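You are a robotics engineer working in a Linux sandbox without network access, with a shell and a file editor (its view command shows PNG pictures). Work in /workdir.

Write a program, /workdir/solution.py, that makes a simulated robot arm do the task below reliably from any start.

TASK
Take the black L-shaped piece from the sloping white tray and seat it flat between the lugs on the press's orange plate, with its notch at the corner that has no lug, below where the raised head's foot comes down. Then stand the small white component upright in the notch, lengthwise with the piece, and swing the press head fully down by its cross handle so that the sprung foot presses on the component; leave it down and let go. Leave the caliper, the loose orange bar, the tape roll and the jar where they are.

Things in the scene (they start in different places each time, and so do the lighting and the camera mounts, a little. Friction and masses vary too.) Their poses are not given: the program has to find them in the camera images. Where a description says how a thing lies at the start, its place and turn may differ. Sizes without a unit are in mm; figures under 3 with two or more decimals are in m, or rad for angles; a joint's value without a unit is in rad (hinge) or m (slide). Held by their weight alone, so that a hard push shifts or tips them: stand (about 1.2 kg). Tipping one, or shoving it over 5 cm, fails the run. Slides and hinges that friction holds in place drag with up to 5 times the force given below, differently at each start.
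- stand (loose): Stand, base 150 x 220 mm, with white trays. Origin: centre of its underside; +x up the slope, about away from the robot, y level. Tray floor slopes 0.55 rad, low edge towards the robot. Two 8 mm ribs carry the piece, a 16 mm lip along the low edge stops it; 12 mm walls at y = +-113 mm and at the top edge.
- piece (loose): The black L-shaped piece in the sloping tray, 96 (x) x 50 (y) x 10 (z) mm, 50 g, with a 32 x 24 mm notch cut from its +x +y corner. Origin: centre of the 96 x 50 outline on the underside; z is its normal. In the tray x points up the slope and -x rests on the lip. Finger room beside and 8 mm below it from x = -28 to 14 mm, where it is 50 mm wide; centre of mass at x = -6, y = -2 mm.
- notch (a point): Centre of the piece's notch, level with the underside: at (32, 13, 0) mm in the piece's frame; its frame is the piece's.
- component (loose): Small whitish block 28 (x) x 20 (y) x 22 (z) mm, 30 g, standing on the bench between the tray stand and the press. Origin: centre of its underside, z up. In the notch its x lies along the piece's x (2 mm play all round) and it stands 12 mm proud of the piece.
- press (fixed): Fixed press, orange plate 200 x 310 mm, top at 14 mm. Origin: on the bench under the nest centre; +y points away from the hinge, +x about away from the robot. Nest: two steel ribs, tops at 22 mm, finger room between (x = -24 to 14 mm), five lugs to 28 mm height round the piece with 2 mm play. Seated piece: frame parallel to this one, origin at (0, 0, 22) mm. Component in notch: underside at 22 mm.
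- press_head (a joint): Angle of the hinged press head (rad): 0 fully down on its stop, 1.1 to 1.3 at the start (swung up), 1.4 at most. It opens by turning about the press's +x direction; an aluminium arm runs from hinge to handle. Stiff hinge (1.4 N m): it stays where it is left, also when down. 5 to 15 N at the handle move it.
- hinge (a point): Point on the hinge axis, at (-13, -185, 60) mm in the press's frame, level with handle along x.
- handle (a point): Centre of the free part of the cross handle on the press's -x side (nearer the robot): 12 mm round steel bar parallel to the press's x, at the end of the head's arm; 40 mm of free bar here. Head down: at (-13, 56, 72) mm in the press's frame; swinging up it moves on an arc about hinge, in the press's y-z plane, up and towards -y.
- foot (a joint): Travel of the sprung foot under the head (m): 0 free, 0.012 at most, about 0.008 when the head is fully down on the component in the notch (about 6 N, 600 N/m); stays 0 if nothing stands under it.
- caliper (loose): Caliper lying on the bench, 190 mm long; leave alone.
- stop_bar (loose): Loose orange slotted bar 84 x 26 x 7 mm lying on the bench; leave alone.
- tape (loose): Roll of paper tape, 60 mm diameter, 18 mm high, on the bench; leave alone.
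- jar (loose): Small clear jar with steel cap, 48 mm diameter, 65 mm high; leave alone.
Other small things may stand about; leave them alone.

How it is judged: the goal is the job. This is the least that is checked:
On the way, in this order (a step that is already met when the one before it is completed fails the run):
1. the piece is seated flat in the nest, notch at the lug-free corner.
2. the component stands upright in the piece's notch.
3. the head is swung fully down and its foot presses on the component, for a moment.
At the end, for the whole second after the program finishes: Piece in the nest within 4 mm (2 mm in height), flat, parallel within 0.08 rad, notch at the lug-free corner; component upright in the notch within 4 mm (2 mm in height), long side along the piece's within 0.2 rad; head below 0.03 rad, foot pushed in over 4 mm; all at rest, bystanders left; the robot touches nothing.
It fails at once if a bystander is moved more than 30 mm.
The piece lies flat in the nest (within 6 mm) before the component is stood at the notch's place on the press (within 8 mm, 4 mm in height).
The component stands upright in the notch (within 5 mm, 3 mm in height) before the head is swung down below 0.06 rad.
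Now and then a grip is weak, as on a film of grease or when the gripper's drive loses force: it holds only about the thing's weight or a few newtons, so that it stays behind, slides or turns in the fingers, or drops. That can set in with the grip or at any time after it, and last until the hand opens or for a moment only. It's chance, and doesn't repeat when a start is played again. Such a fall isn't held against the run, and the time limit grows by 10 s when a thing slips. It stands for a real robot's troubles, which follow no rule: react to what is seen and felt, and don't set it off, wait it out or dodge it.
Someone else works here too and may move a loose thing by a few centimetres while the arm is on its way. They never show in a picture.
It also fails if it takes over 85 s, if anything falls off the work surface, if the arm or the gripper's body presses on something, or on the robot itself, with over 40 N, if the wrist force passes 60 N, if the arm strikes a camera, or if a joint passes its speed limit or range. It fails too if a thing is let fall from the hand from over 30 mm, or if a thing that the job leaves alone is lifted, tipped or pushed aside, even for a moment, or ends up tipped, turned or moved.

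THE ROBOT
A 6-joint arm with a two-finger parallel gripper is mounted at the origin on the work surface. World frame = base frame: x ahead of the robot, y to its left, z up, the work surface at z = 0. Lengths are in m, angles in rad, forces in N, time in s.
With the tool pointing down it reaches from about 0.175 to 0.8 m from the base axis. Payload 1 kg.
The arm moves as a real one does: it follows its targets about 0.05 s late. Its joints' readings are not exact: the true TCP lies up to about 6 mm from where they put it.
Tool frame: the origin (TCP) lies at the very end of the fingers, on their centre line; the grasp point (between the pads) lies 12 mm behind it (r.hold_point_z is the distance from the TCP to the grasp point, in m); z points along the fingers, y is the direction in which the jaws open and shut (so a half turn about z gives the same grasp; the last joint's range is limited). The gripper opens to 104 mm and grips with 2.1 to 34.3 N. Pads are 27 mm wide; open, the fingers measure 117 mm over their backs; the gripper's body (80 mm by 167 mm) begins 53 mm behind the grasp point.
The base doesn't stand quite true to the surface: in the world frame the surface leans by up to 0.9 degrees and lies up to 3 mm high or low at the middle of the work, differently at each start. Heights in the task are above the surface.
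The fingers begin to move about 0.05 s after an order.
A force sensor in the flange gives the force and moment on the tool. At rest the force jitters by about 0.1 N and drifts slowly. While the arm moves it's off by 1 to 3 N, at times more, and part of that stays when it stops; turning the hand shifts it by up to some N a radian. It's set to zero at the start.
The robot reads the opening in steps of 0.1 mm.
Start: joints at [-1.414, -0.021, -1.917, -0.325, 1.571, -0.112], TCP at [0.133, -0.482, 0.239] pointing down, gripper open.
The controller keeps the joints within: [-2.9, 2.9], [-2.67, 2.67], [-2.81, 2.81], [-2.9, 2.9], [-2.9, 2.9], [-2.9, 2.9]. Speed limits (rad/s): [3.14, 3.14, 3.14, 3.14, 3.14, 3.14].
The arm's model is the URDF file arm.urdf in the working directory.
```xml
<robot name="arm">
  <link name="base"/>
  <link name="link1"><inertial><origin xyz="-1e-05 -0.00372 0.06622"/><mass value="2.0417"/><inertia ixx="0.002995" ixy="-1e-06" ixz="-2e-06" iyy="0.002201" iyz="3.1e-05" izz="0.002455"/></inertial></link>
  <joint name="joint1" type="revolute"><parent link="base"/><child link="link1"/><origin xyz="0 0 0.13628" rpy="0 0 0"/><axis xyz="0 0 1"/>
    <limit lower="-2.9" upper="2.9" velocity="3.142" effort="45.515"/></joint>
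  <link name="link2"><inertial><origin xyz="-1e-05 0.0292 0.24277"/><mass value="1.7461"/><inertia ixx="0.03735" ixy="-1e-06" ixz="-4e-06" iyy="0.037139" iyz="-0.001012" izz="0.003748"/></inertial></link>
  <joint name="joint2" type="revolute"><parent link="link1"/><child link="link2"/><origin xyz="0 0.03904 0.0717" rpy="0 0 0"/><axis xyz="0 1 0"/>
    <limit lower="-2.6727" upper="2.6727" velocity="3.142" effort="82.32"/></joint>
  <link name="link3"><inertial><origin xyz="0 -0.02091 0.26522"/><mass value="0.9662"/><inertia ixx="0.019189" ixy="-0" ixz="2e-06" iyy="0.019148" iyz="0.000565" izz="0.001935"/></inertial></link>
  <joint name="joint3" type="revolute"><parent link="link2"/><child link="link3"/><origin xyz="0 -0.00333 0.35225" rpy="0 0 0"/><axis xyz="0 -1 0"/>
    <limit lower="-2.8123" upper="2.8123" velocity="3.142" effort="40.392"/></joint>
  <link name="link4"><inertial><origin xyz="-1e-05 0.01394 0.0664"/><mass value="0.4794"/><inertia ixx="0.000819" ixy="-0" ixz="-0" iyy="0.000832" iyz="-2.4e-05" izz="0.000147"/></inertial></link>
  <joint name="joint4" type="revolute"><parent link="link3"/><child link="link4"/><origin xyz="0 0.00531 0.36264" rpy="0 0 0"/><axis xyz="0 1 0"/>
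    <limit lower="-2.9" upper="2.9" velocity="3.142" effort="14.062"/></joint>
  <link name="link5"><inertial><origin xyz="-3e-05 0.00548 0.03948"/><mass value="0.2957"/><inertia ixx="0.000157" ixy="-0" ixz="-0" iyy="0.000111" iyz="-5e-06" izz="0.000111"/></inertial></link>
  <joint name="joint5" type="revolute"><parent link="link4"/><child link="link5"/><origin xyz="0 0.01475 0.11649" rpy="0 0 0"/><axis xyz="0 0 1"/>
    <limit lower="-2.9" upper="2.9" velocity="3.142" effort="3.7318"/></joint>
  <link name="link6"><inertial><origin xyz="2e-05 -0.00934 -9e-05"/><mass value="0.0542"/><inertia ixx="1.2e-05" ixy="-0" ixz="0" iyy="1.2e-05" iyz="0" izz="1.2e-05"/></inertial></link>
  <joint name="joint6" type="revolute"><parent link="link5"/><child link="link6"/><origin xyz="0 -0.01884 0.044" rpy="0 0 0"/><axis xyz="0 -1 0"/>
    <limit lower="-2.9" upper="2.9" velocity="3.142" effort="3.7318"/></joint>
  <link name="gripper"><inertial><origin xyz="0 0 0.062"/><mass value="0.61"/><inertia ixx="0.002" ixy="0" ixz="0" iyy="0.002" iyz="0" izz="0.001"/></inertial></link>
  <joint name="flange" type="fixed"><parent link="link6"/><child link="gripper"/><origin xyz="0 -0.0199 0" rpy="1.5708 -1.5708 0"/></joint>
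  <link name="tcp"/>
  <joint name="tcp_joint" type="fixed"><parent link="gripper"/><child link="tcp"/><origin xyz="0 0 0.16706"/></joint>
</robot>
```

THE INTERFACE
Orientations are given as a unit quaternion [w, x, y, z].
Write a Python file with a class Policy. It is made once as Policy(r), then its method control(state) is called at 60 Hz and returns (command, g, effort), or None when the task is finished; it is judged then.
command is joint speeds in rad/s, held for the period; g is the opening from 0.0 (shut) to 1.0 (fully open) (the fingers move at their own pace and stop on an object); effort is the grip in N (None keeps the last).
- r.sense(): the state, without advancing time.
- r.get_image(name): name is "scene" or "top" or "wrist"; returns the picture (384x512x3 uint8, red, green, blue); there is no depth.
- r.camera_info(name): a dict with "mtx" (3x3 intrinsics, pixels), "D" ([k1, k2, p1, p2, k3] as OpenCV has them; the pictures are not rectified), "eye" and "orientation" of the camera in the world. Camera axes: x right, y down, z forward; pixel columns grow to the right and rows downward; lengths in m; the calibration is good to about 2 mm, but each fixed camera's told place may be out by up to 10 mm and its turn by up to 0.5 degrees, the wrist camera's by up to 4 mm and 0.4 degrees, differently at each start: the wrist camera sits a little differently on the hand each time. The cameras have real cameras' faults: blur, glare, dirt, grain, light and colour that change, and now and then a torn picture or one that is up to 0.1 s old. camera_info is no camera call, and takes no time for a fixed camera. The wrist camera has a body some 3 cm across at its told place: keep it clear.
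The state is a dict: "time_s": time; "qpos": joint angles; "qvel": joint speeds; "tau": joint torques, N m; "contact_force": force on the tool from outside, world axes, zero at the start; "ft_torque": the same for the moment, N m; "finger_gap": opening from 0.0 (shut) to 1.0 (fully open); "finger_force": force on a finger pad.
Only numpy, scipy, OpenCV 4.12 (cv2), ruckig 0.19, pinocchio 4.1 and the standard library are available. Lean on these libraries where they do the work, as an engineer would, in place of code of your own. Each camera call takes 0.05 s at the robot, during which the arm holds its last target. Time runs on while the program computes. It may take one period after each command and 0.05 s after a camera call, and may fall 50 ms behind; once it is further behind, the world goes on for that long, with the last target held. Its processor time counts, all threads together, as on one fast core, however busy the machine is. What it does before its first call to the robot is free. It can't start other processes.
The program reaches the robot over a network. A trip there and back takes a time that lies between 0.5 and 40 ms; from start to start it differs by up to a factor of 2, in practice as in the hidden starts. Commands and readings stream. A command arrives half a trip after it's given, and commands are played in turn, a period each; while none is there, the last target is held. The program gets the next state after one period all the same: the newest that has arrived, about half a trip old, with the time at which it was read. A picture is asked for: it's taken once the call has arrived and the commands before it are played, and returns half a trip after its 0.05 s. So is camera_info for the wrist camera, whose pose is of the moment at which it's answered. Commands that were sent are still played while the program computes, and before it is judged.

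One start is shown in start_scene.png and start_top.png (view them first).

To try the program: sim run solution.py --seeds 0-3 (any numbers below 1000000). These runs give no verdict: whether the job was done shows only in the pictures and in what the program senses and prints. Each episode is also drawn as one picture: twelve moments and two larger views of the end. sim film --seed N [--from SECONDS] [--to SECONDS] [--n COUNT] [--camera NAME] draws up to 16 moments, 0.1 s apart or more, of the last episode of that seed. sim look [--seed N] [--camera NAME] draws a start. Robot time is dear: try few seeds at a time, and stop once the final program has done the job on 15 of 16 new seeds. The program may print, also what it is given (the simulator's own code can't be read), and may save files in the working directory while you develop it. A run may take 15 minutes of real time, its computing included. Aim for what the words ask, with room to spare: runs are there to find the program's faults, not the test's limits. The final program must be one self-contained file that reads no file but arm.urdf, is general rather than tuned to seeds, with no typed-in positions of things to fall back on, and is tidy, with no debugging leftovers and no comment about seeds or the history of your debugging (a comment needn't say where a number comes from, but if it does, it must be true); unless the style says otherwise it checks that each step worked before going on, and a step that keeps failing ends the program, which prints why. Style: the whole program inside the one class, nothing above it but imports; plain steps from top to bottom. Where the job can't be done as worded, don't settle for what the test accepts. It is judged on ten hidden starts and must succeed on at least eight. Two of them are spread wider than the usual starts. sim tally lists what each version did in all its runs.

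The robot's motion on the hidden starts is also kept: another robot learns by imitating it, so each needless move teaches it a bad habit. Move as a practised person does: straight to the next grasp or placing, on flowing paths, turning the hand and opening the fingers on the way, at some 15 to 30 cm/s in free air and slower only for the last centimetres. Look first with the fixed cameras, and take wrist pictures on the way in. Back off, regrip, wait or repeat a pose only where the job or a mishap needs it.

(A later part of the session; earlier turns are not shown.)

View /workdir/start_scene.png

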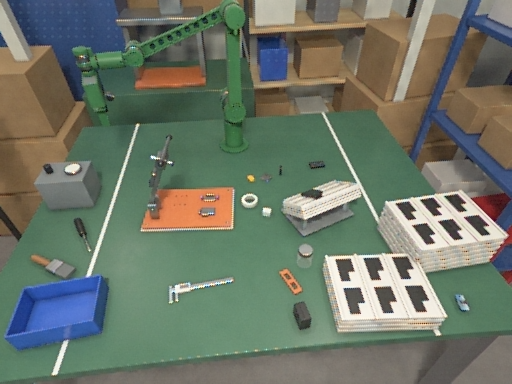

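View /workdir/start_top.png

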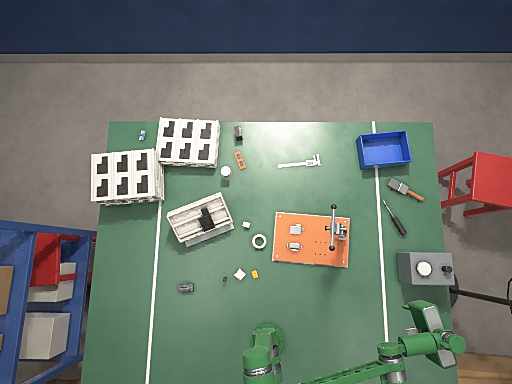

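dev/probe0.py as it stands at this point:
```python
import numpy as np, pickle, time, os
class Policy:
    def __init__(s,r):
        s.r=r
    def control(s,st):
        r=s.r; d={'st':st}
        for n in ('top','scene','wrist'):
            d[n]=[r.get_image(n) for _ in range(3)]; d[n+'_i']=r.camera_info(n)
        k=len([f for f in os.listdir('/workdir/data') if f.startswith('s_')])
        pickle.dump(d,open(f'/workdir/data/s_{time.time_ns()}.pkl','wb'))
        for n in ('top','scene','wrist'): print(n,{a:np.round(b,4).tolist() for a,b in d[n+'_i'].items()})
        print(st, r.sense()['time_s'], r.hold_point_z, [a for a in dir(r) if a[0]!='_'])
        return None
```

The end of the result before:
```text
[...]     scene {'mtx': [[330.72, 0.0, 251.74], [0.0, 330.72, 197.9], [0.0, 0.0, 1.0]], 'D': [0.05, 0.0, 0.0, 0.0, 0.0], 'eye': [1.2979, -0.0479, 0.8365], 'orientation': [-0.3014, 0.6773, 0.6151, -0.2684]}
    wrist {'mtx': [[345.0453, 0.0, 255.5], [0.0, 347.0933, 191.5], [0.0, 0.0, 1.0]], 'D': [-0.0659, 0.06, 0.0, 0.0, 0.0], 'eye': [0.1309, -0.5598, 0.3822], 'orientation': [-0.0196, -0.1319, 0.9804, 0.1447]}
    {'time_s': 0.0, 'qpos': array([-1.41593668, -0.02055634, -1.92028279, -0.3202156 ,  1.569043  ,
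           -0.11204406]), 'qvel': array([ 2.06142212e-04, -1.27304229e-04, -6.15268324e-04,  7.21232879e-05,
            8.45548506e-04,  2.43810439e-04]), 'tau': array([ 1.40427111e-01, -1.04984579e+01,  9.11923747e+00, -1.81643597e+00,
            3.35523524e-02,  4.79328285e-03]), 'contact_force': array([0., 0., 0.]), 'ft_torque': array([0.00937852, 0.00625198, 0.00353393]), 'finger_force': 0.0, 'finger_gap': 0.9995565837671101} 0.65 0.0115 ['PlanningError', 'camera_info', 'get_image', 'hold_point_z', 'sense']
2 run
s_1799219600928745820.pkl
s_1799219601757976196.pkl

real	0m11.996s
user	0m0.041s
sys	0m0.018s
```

```bash
cd /workdir; sed -i '/print(/d' dev/probe0.py; time sim run dev/probe0.py --seeds 2-23 | tail -3; cd data; i=0; for f in $(ls s_*.pkl); do mv $f st$i.pkl; i=$((i+1)); done; ls; cd ..
cat > dev/common.py <<'E'
import numpy as np, cv2, pickle, pinocchio as pin
from scipy.spatial.transform import Rotation as Rot
np.set_printoptions(precision=4,suppress=True,linewidth=160)
M=pin.buildModelFromUrdf('/workdir/arm.urdf'); Dd=M.createData(); F=M.getFrameId('tcp')
def fk(q):
    pin.framesForwardKinematics(M,Dd,np.array(q,float)); return Dd.oMf[F].homogeneous.copy()
def camT(i):
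    T=np.eye(4); T[:3,:3]=Rot.from_quat(i['orientation'],scalar_first=True).as_matrix(); T[:3,3]=i['eye']; return T
def load(n): return pickle.load(open(f'/workdir/data/{n}.pkl','rb'))
def proj(i,P,T=None):
    T=camT(i) if T is None else T
    Ti=np.linalg.inv(T)
    return cv2.projectPoints(np.asarray(P,float).reshape(-1,3),cv2.Rodrigues(Ti[:3,:3])[0],Ti[:3,3],np.array(i['mtx']),np.array(i['D']))[0].reshape(-1,2)
def back(i,uv,z,T=None):
    T=camT(i) if T is None else T
    n=cv2.undistortPoints(np.asarray(uv,float).reshape(-1,1,2),np.array(i['mtx']),np.array(i['D'])).reshape(-1,2)
    d=np.c_[n,np.ones(len(n))]@T[:3,:3].T
    return T[:3,3]+d*((z-T[2,3])/d[:,2])[:,None]
def ortho(img,i,z,x0,x1,y0,y1,s):
    xs=np.arange(x1,x0,-s); ys=np.arange(y1,y0,-s)
    Y,X=np.meshgrid(ys,xs); uv=proj(i,np.c_[X.ravel(),Y.ravel(),np.full(X.size,z)]).astype('f4').reshape(*X.shape,2)
    return cv2.remap(img,uv,None,cv2.INTER_CUBIC)
def save(n,im): cv2.imwrite(f'/workdir/dev/{n}.png',im[...,::-1] if im.ndim==3 else im)
def grid(ims,n):
    ims=list(ims)
    while len(ims)%n: ims.append(ims[0]*0)
    return np.vstack([np.hstack(ims[k:k+n]) for k in range(0,len(ims),n)])
E
cd dev; python -c "
from common import *
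ims=[]
for k in range(24):
    d=load(f'st{k}'); T=fk(d['st']['qpos']); X=np.linalg.inv(T)@camT(d['wrist_i'])
    if k<6: print(X[:3,3],Rot.from_matrix(X[:3,:3]).as_rotvec(), d['wrist_i']['mtx'][0][0])
    ims.append(ortho(d['top'][0],d['top_i'],0.0,0.2,0.8,-0.5,0.5,0.0022))
print(X,T)
save('a',grid(ims,4))
save('b',grid([load(f'st{k}')['wrist'][0] for k in range(9)],3))
"
```

View /workdir/dev/a.png

View /workdir/dev/b.png

```text
seed 23: ran (1.98 s)
  peaks (forces smoothed over 0.04 s; joint_speed as a share of its limit): {'wrist_N': 0.26, 'joint_speed': 0.0}
22 run
st0.pkl
st1.pkl
st10.pkl
st11.pkl
st12.pkl
st13.pkl
st14.pkl
st15.pkl
st16.pkl
st17.pkl
st18.pkl
st19.pkl
st2.pkl
st20.pkl
st21.pkl
st22.pkl
st23.pkl
st3.pkl
st4.pkl
st5.pkl
st6.pkl
st7.pkl
st8.pkl
st9.pkl
[ 0.0755  0.0213 -0.147 ] [-0.2228 -0.2234  1.5585] 345.04533333333336
[ 0.0755  0.0213 -0.1471] [-0.2227 -0.2232  1.5586] 345.04533333333336
[ 0.0755  0.0213 -0.147 ] [-0.2228 -0.2234  1.5585] 345.04533333333336
[ 0.0755  0.0213 -0.147 ] [-0.2228 -0.2234  1.5585] 345.04533333333336
[ 0.0755  0.0213 -0.1471] [-0.2227 -0.2233  1.5586] 345.04533333333336
[ 0.0755  0.0213 -0.147 ] [-0.2228 -0.2234  1.5585] 345.04533333333336
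[[ 0.0007 -0.9599 -0.2803  0.0755]
 [ 1.      0.0008 -0.0002  0.0213]
 [ 0.0004 -0.2803  0.9599 -0.1471]
 [ 0.      0.      0.      1.    ]] [[ 0.2636 -0.9646 -0.0024  0.1312]
 [-0.9646 -0.2636  0.01   -0.4802]
 [-0.0102 -0.0003 -0.9999  0.2351]
 [ 0.      0.      0.      1.    ]]

real	1m16.192s
user	0m0.044s
sys	0m0.008s
```

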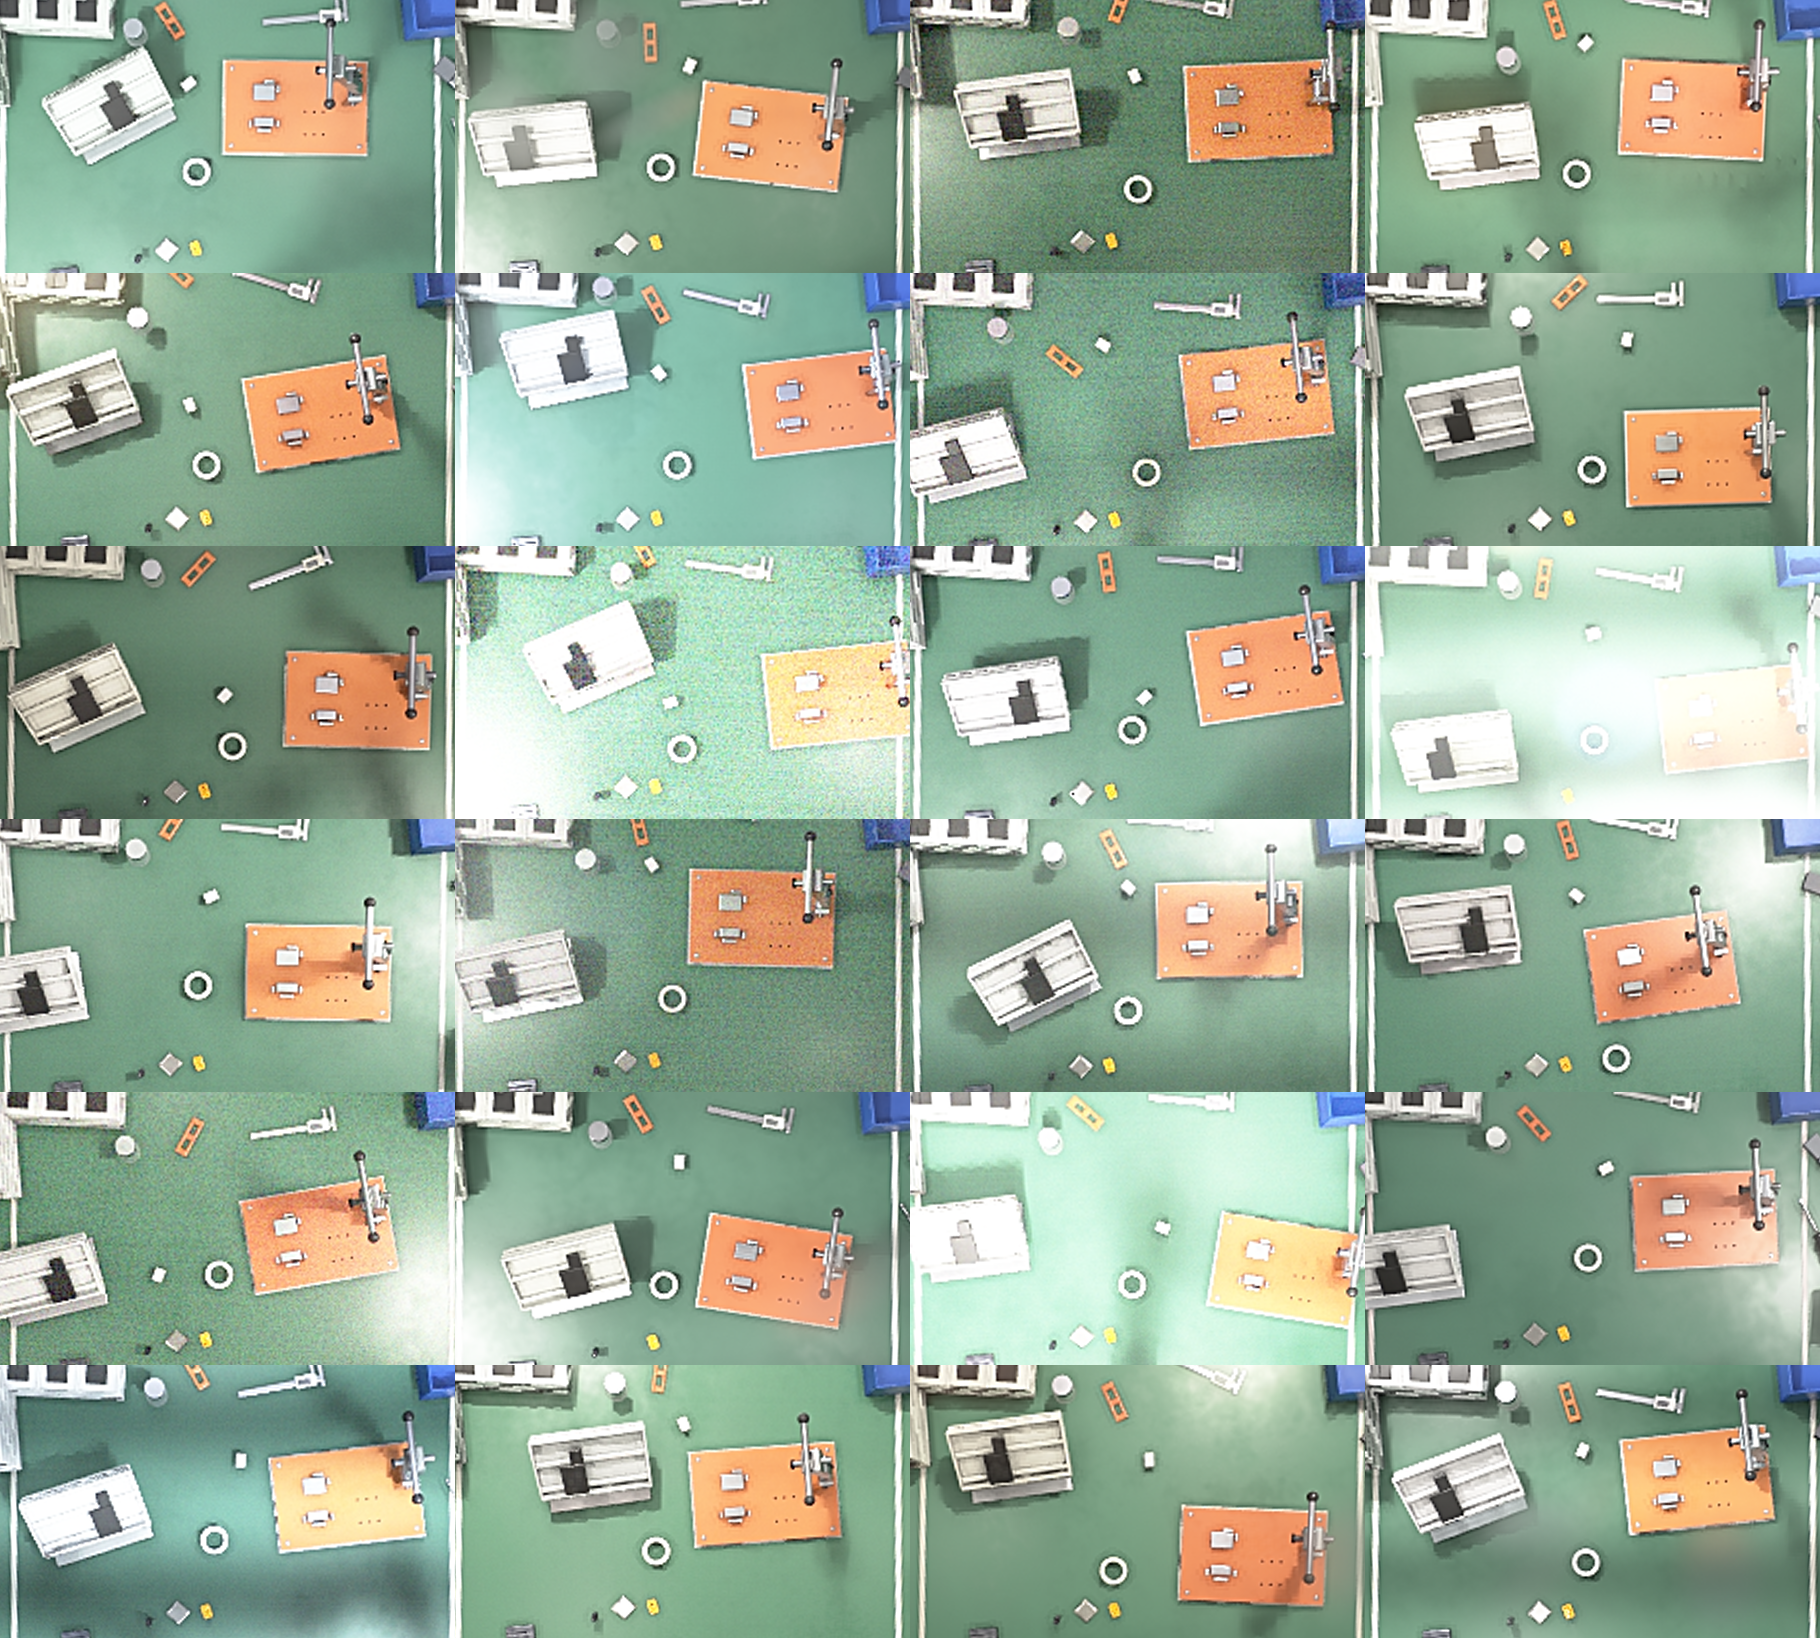

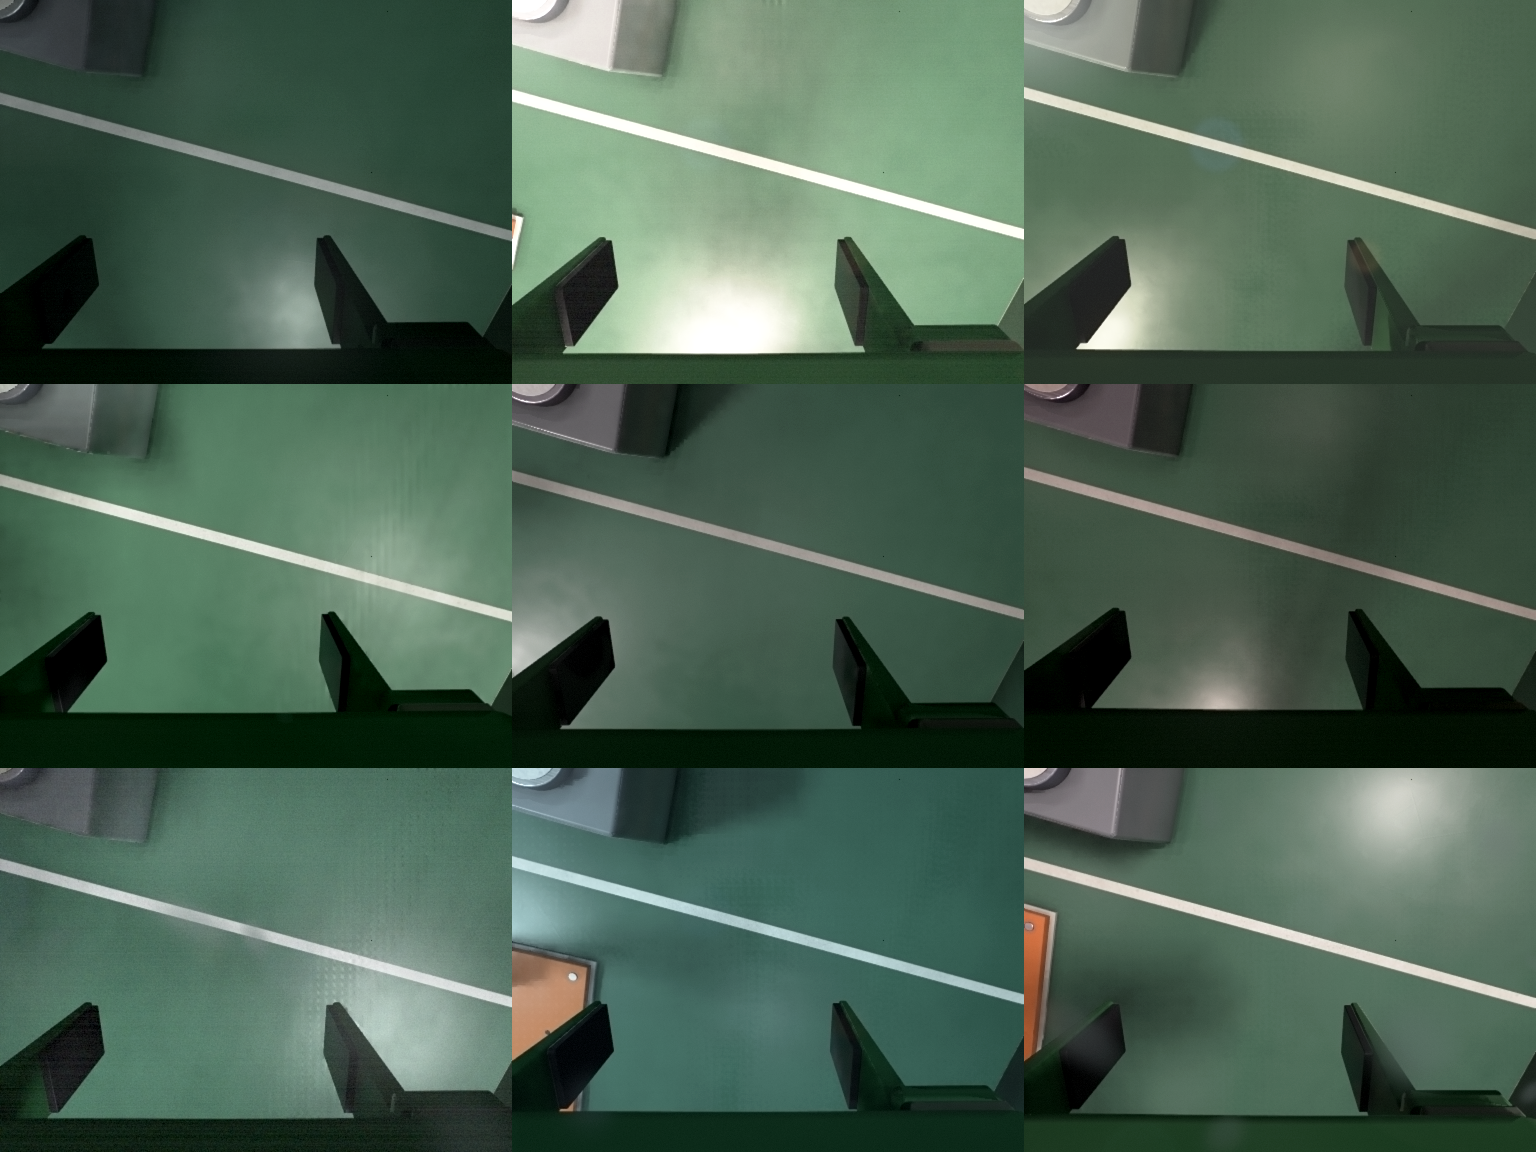

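```bash
cd /workdir/dev; python -c "
from common import *
d=load('st7')
t=np.mean(d['top'],0).astype('u1'); s=np.mean(d['scene'],0).astype('u1')
save('a',np.vstack([np.hstack([ortho(t,d['top_i'],z,0.25,0.75,-0.45,0.45,0.001),ortho(s,d['scene_i'],z,0.25,0.75,-0.45,0.45,0.001)]) for z in (0.02,0.10)]))
save('b',grid([load(f'st{k}')['scene'][0][110:310,90:430] for k in range(24)],4))
"
```

View /workdir/dev/a.png

View /workdir/dev/b.png

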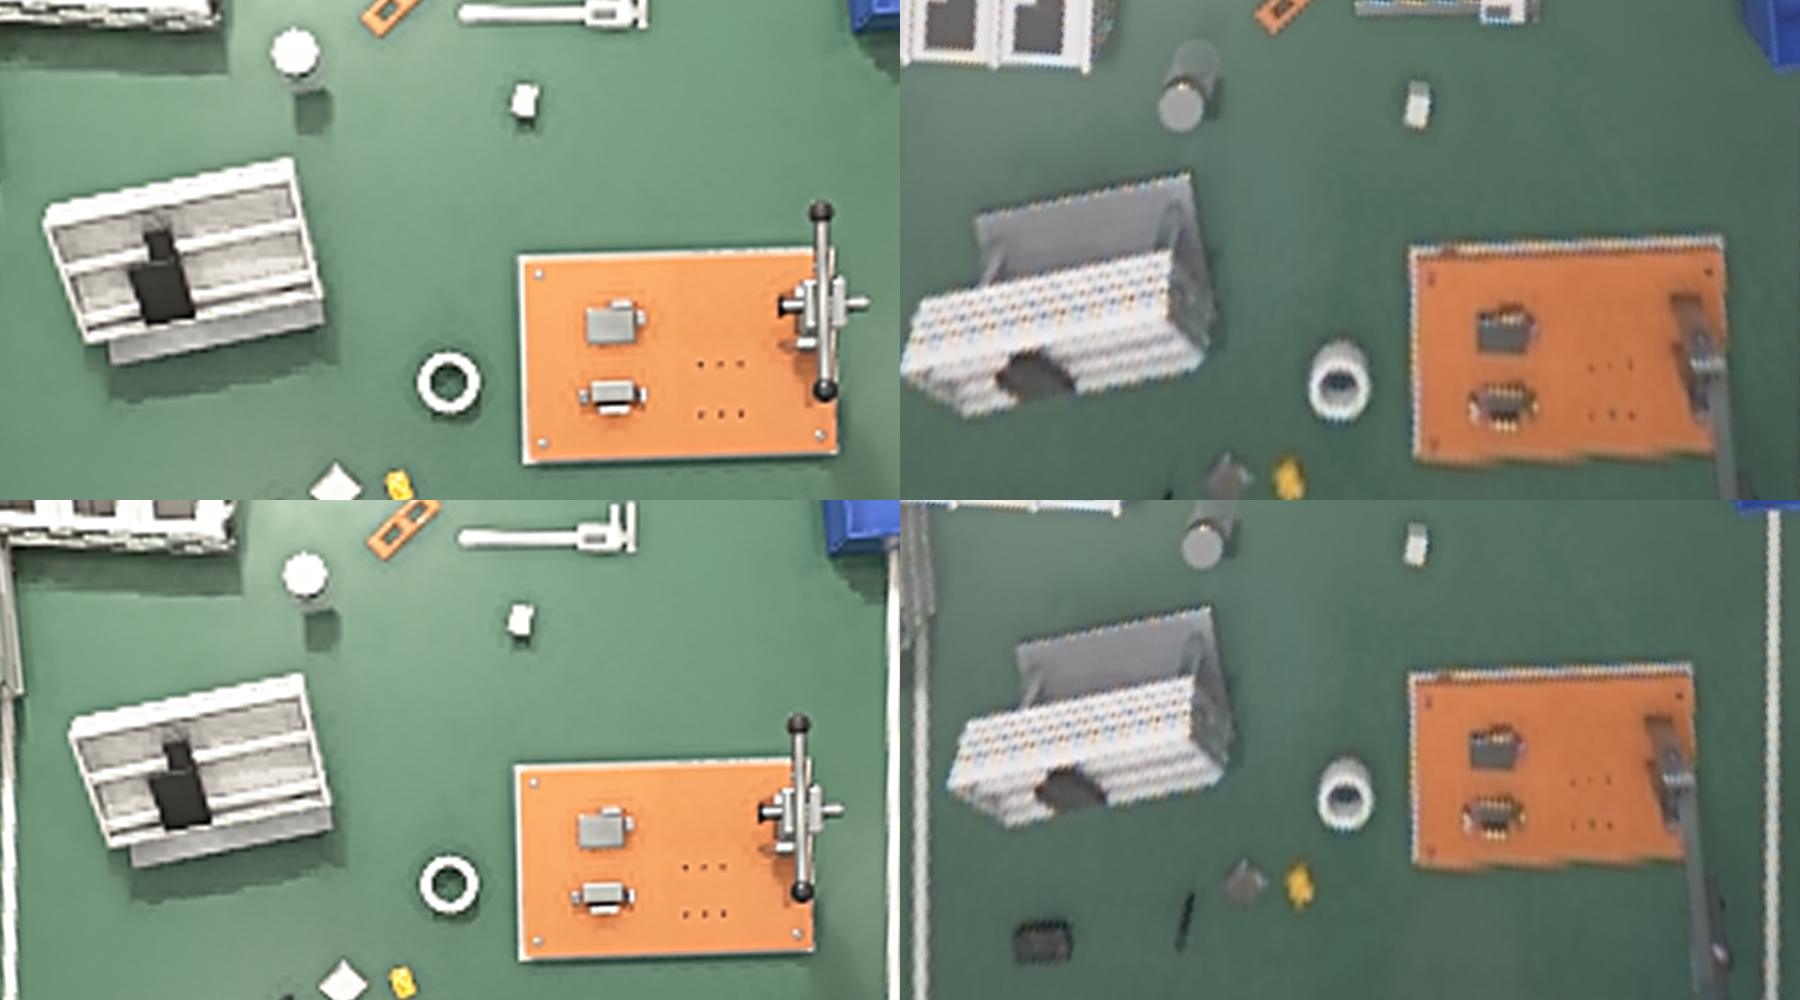

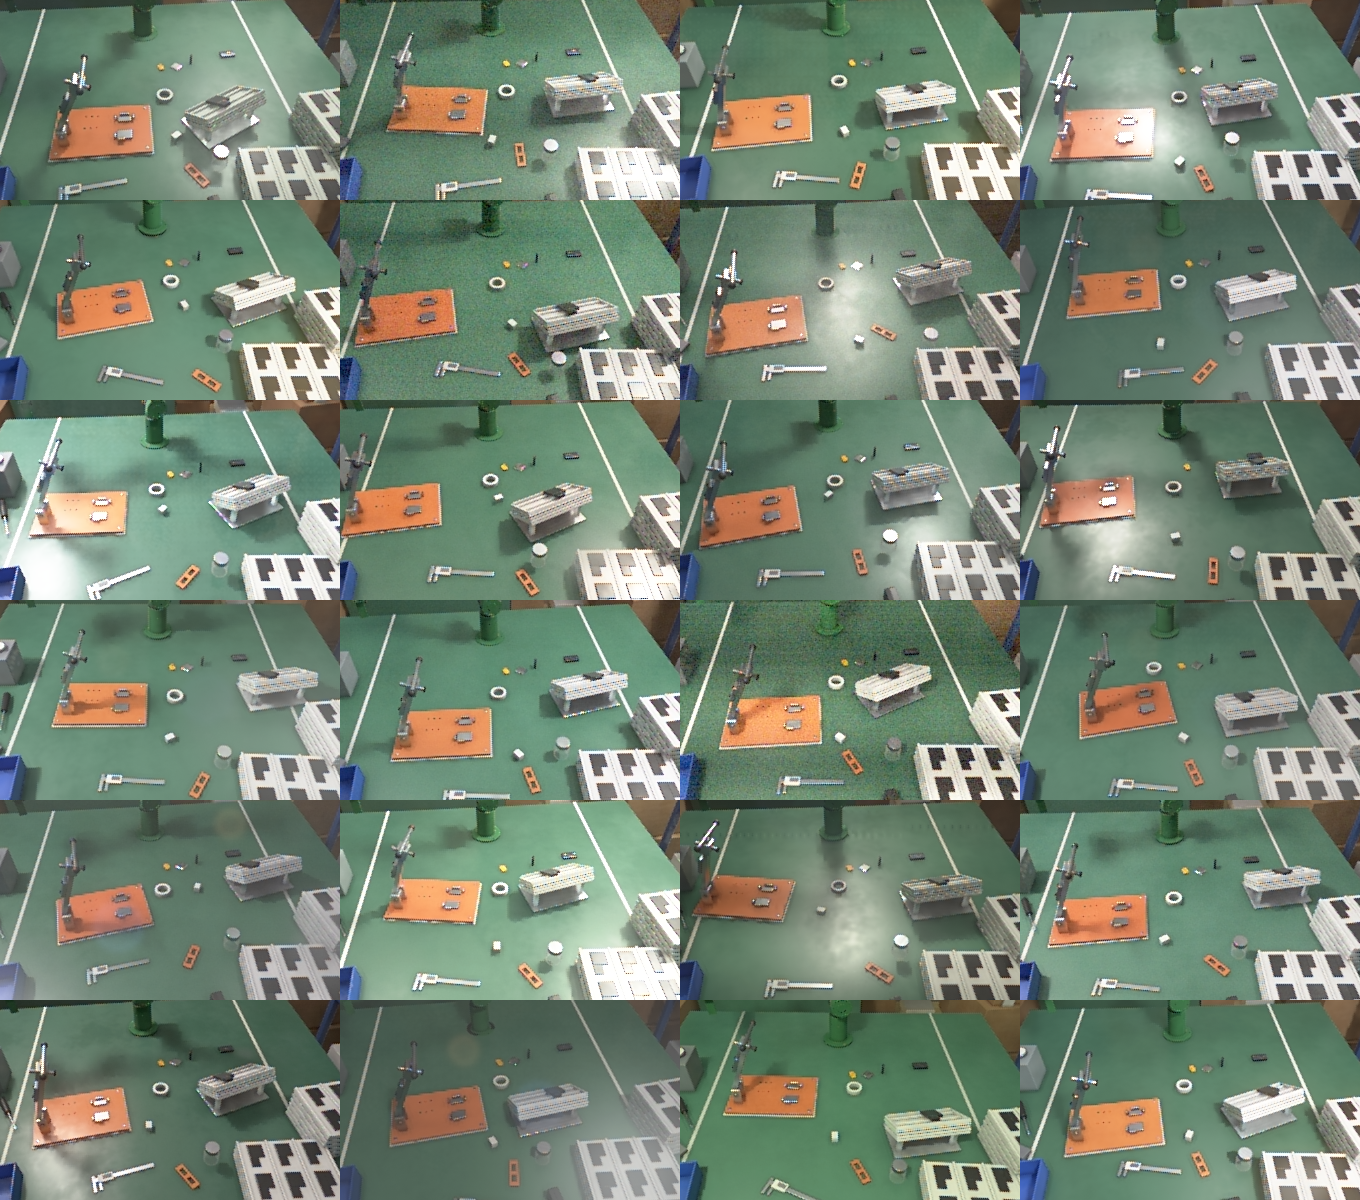

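```bash
cd /workdir; cat > dev/survey.py <<'E'
import numpy as np, pickle, pinocchio as pin
from scipy.spatial.transform import Rotation as Rot
class Policy:
    def __init__(s,r):
        s.r=r; s.M=pin.buildModelFromUrdf('arm.urdf'); s.D=s.M.createData(); s.F=s.M.getFrameId('tcp'); s.gen=s.run(); s.g=1.; s.log=[]; s.sh=[]
    def control(s,st):
        s.st=st
        if not hasattr(s,'q'): s.q=st['qpos'].copy()
        s.log.append(np.r_[st['time_s'],s.q,st['qpos'],st['contact_force'],st['finger_gap']])
        return next(s.gen,None)
    def T(s,p):
        return pin.SE3(Rot.from_euler('ZYX',p[3:]).as_matrix()@np.diag([1.,-1,-1]),np.array(p[:3],float))
    def ik(s,T,q):
        for _ in range(4):
            pin.framesForwardKinematics(s.M,s.D,q); e=pin.log6(s.D.oMf[s.F].actInv(T)).vector
            J=pin.computeFrameJacobian(s.M,s.D,q,s.F); q=q+J.T@np.linalg.solve(J@J.T+1e-6*np.eye(6),e)
        return q
    def go(s,p):
        p=np.array(p,float); d=p-s.p; n=int(60*max(.5,np.linalg.norm(d[:3])/.2,np.abs(d[3:]).max()/.9)); p0=s.p
        for i in range(1,n+1):
            u=i/n; q=s.ik(s.T(p0+d*u**3*(10-15*u+6*u*u)),s.q); v=(q-s.q)*60; s.q=q
            yield v,s.g,20
        s.p=p
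    def shot(s,name,n=18):
        for _ in range(n): yield np.zeros(6),s.g,20
        im=s.r.get_image('wrist'); s.sh.append(dict(name=name,im=im,i=s.r.camera_info('wrist'),st=s.st,q=s.q.copy(),p=s.p.copy()))
    def run(s):
        pin.framesForwardKinematics(s.M,s.D,s.q); T=s.D.oMf[s.F]
        s.p=np.r_[T.translation,Rot.from_matrix(T.rotation@np.diag([1.,-1,-1])).as_euler('ZYX')]
        yield from s.shot('start',2)
        yield from s.go([.25,-.15,.24,-.3,0,0])
        c=np.array([.465,.275,.10]); n=Rot.from_euler('ZYX',[.2,-.55,0]).apply([0,0,1])
        for h in (.12,.06,.03):
            yield from s.go([*(c+n*h),.2,-.55,0]); yield from s.shot('piece')
        yield from s.go([.42,.2,.19,.2,-.1,.3]); yield from s.shot('piece')
        yield from s.go([.62,-.04,.14,0,0,0]); yield from s.shot('comp')
        yield from s.go([.648,-.074,.055,0,0,0]); yield from s.shot('comp')
        yield from s.go([.62,-.074,.055,.8,-.3,0]); yield from s.shot('comp')
        yield from s.go([.385,-.10,.10,0,0,0]); yield from s.shot('nest')
        yield from s.go([.385,-.15,.055,0,0,0]); yield from s.shot('nest')
        for g in (.75,.48,.2,0,1):
            s.g=g; yield from s.shot('gap',40)
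        yield from s.go([.385,-.11,.06,0,0,-.5]); yield from s.shot('nest')
        yield from s.go([.36,-.11,.06,0,-.5,0]); yield from s.shot('nest')
        yield from s.go([.39,-.11,.07,1.5,0,0]); yield from s.shot('nest')
        yield from s.go([.39,-.12,.20,1.5,.9,0]); yield from s.shot('head')
        yield from s.go([.39,-.14,.30,1.5,1.1,0]); yield from s.shot('head')
        yield from s.go([.36,-.15,.36,0,0,-.5]); yield from s.shot('head')
        yield from s.go([.37,-.27,.39,0,0,0]); yield from s.shot('head')
        yield from s.go([.375,-.32,.38,0,0,.5]); yield from s.shot('head')
        yield from s.go([.28,-.29,.38,0,-.5,0]); yield from s.shot('head')
        yield from s.go([.27,-.29,.25,0,-1.1,0]); yield from s.shot('head')
        pickle.dump(dict(sh=s.sh,log=np.array(s.log)),open('data/survey.pkl','wb'))
E
sim run dev/survey.py --seeds 7; cd dev; python -c "
from common import *
d=load('survey'); print(len(d['sh']))
for s in d['sh']: print(s['name'],s['q'],s['st']['qpos']-s['q'],s['st']['contact_force'],s['st']['finger_gap'])
ims=[s['im'] for s in d['sh'][1:]]
save('a',grid(ims[:12],3));save('b',grid(ims[12:],3))"
```

View /workdir/dev/a.png

View /workdir/dev/b.png

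```text
seed 7: ran (31.71 s)
  peaks (forces smoothed over 0.04 s; joint_speed as a share of its limit): {'wrist_N': 2.77, 'joint_speed': 0.98}
seed 7 drawn, picture: /workdir/pics/film_25_7.png
1 run
25
start [-1.4117 -0.0192 -1.9203 -0.3201  1.5725 -0.1119] [ 0.     -0.      0.0001 -0.0002  0.      0.    ] [-0.2029  0.131   0.3674] 0.9995565837671101
piece [ 0.5342 -0.0267 -2.4081 -1.3355  1.3985  0.2878] [-0.001  -0.0017  0.0035 -0.0051 -0.0015  0.0007] [-3.8196  0.3336 -0.3833] 0.9995565837671101
piece [ 0.5091  0.2152 -2.3622 -1.5352  1.4111  0.2658] [-0.0016 -0.0008  0.0041 -0.0053 -0.0017 -0.0001] [-4.1871  0.1405 -0.47  ] 0.9995565837671101
piece [ 0.4978  0.3325 -2.3255 -1.6174  1.4168  0.2559] [-0.0003 -0.0018  0.0039 -0.0053 -0.0006  0.0001] [-4.3298  1.7474 -0.3891] 0.9995565837671101
piece [ 0.1907 -0.1097 -2.2257 -0.6423  1.8717 -0.0097] [-0.0012 -0.0004  0.0045 -0.0618 -0.0034 -0.0022] [-3.095   0.0414  0.7572] 0.9995565837671101
comp [-0.1543  0.4251 -1.675  -0.5292  1.5708 -0.1543] [ 0.0003 -0.0016  0.0037 -0.0614 -0.0009  0.    ] [-2.6432  1.1897 -0.198 ] 0.9995565837671101
comp [-0.1993  0.6364 -1.6231 -0.6887  1.5708 -0.1993] [ 0.0002 -0.0001  0.0046 -0.0614 -0.0014  0.0004] [-2.7944  0.819   0.0542] 0.9995565837671101
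comp [-0.2956  0.5737 -1.8566 -1.0001  1.8367 -1.0768] [-0.0007 -0.0013  0.0046 -0.0618 -0.0028 -0.0009] [-3.9962 -1.2452 -0.1032] 0.9995565837671101
nest [-0.3948 -0.0739 -2.4186 -0.7739  1.5708 -0.3948] [-0.0017 -0.0023  0.0037 -0.0615 -0.0002  0.0015] [-2.0925  1.6482  0.1209] 0.9995565837671101
nest [-0.5069  0.1164 -2.4143 -0.9599  1.5708 -0.5069] [-0.0008 -0.0015  0.0031 -0.0613 -0.0021 -0.0013] [-3.0373  0.9804 -0.1847] 0.9995565837671101
gap [-0.5069  0.1164 -2.4143 -0.9599  1.5708 -0.5069] [-0.0004 -0.0015  0.0038 -0.0614 -0.0003  0.    ] [-2.7497  0.978  -0.2385] 0.7503373819163293
gap [-0.5069  0.1164 -2.4143 -0.9599  1.5708 -0.5069] [-0.0004 -0.0015  0.0038 -0.0614 -0.0003  0.0001] [-2.5676  0.7243 -0.3083] 0.4796799691536533
gap [-0.5069  0.1164 -2.4143 -0.9599  1.5708 -0.5069] [-0.0004 -0.0015  0.0038 -0.0614 -0.0003  0.0001] [-2.8331  0.722  -0.3429] 0.19964333911702334
gap [-0.5069  0.1164 -2.4143 -0.9599  1.5708 -0.5069] [-0.0005 -0.0015  0.0038 -0.0614 -0.0003  0.0002] [-2.761   0.6459 -0.0656] 0.004019664545980335
gap [-0.5069  0.1164 -2.4143 -0.9599  1.5708 -0.5069] [-0.0004 -0.0015  0.0038 -0.0614 -0.0003  0.0003] [-2.8236  0.7758 -0.1193] 0.9995565837671101
nest [-0.1747  0.1923 -2.5107 -1.2268  1.0791 -0.1985] [-0.0008 -0.0016  0.005  -0.0616 -0.0009  0.0016] [-2.3636  1.2168 -1.3105] 0.9995565837671101
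nest [-0.5964  0.3645 -2.76   -1.9782  1.8434 -0.5373] [-0.0014 -0.0012  0.0037 -0.0614 -0.0033 -0.0016] [-3.1859  1.1892 -0.7503] 0.9995565837671101
nest [-0.413   0.044  -2.4269 -0.9001  1.5708 -1.913 ] [-0.0018 -0.0017  0.0034 -0.0613 -0.001  -0.0005] [-4.6414 -1.4528 -0.1163] 0.9995565837671101
head [-0.0374 -0.1344 -2.3653 -0.618   0.6715 -1.517 ] [-0.002  -0.0009  0.0036 -0.0617 -0.001   0.0017] [-4.0484  0.3152 -0.4448] 0.9995565837671101
head [-0.0319 -0.2647 -2.2389 -0.3272  0.4723 -1.4852] [-0.0024 -0.0023  0.005  -0.0613 -0.0016 -0.0003] [-4.3087  0.0333 -0.6603] 0.9995565837671101
head [-0.2956 -0.4771 -2.0631 -0.173   1.0943 -0.334 ] [-0.0023 -0.001   0.0041 -0.0612 -0.0021  0.0003] [-2.4521  1.4526 -1.7646] 0.9995565837671101
head [-0.7525 -0.1887 -1.6439  0.1156  1.5708 -0.7525] [ 0.0003 -0.0026  0.0023 -0.0618 -0.0011 -0.0018] [-2.0457  1.2521 -0.1411] 0.9995565837671101
head [-0.9397  0.1613 -1.2161  0.6089  1.8576 -1.0006] [ 0.0006 -0.0003  0.0041 -0.0615 -0.0025 -0.0002] [-2.9248  0.3371  1.0142] 0.9995565837671101
head [-1.1758 -0.5423 -2.0637 -0.1578  2.0292 -1.1273] [ 0.0005 -0.0022  0.0055 -0.0608 -0.002   0.0017] [-2.9149  0.8092 -0.2679] 0.9995565837671101
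head [-1.466  -0.446  -2.6506 -0.8365  2.6601 -1.3429] [-0.0008 -0.0011  0.0023 -0.0615 -0.0022  0.0003] [-4.0712  0.9128 -0.9187] 0.9995565837671101
```

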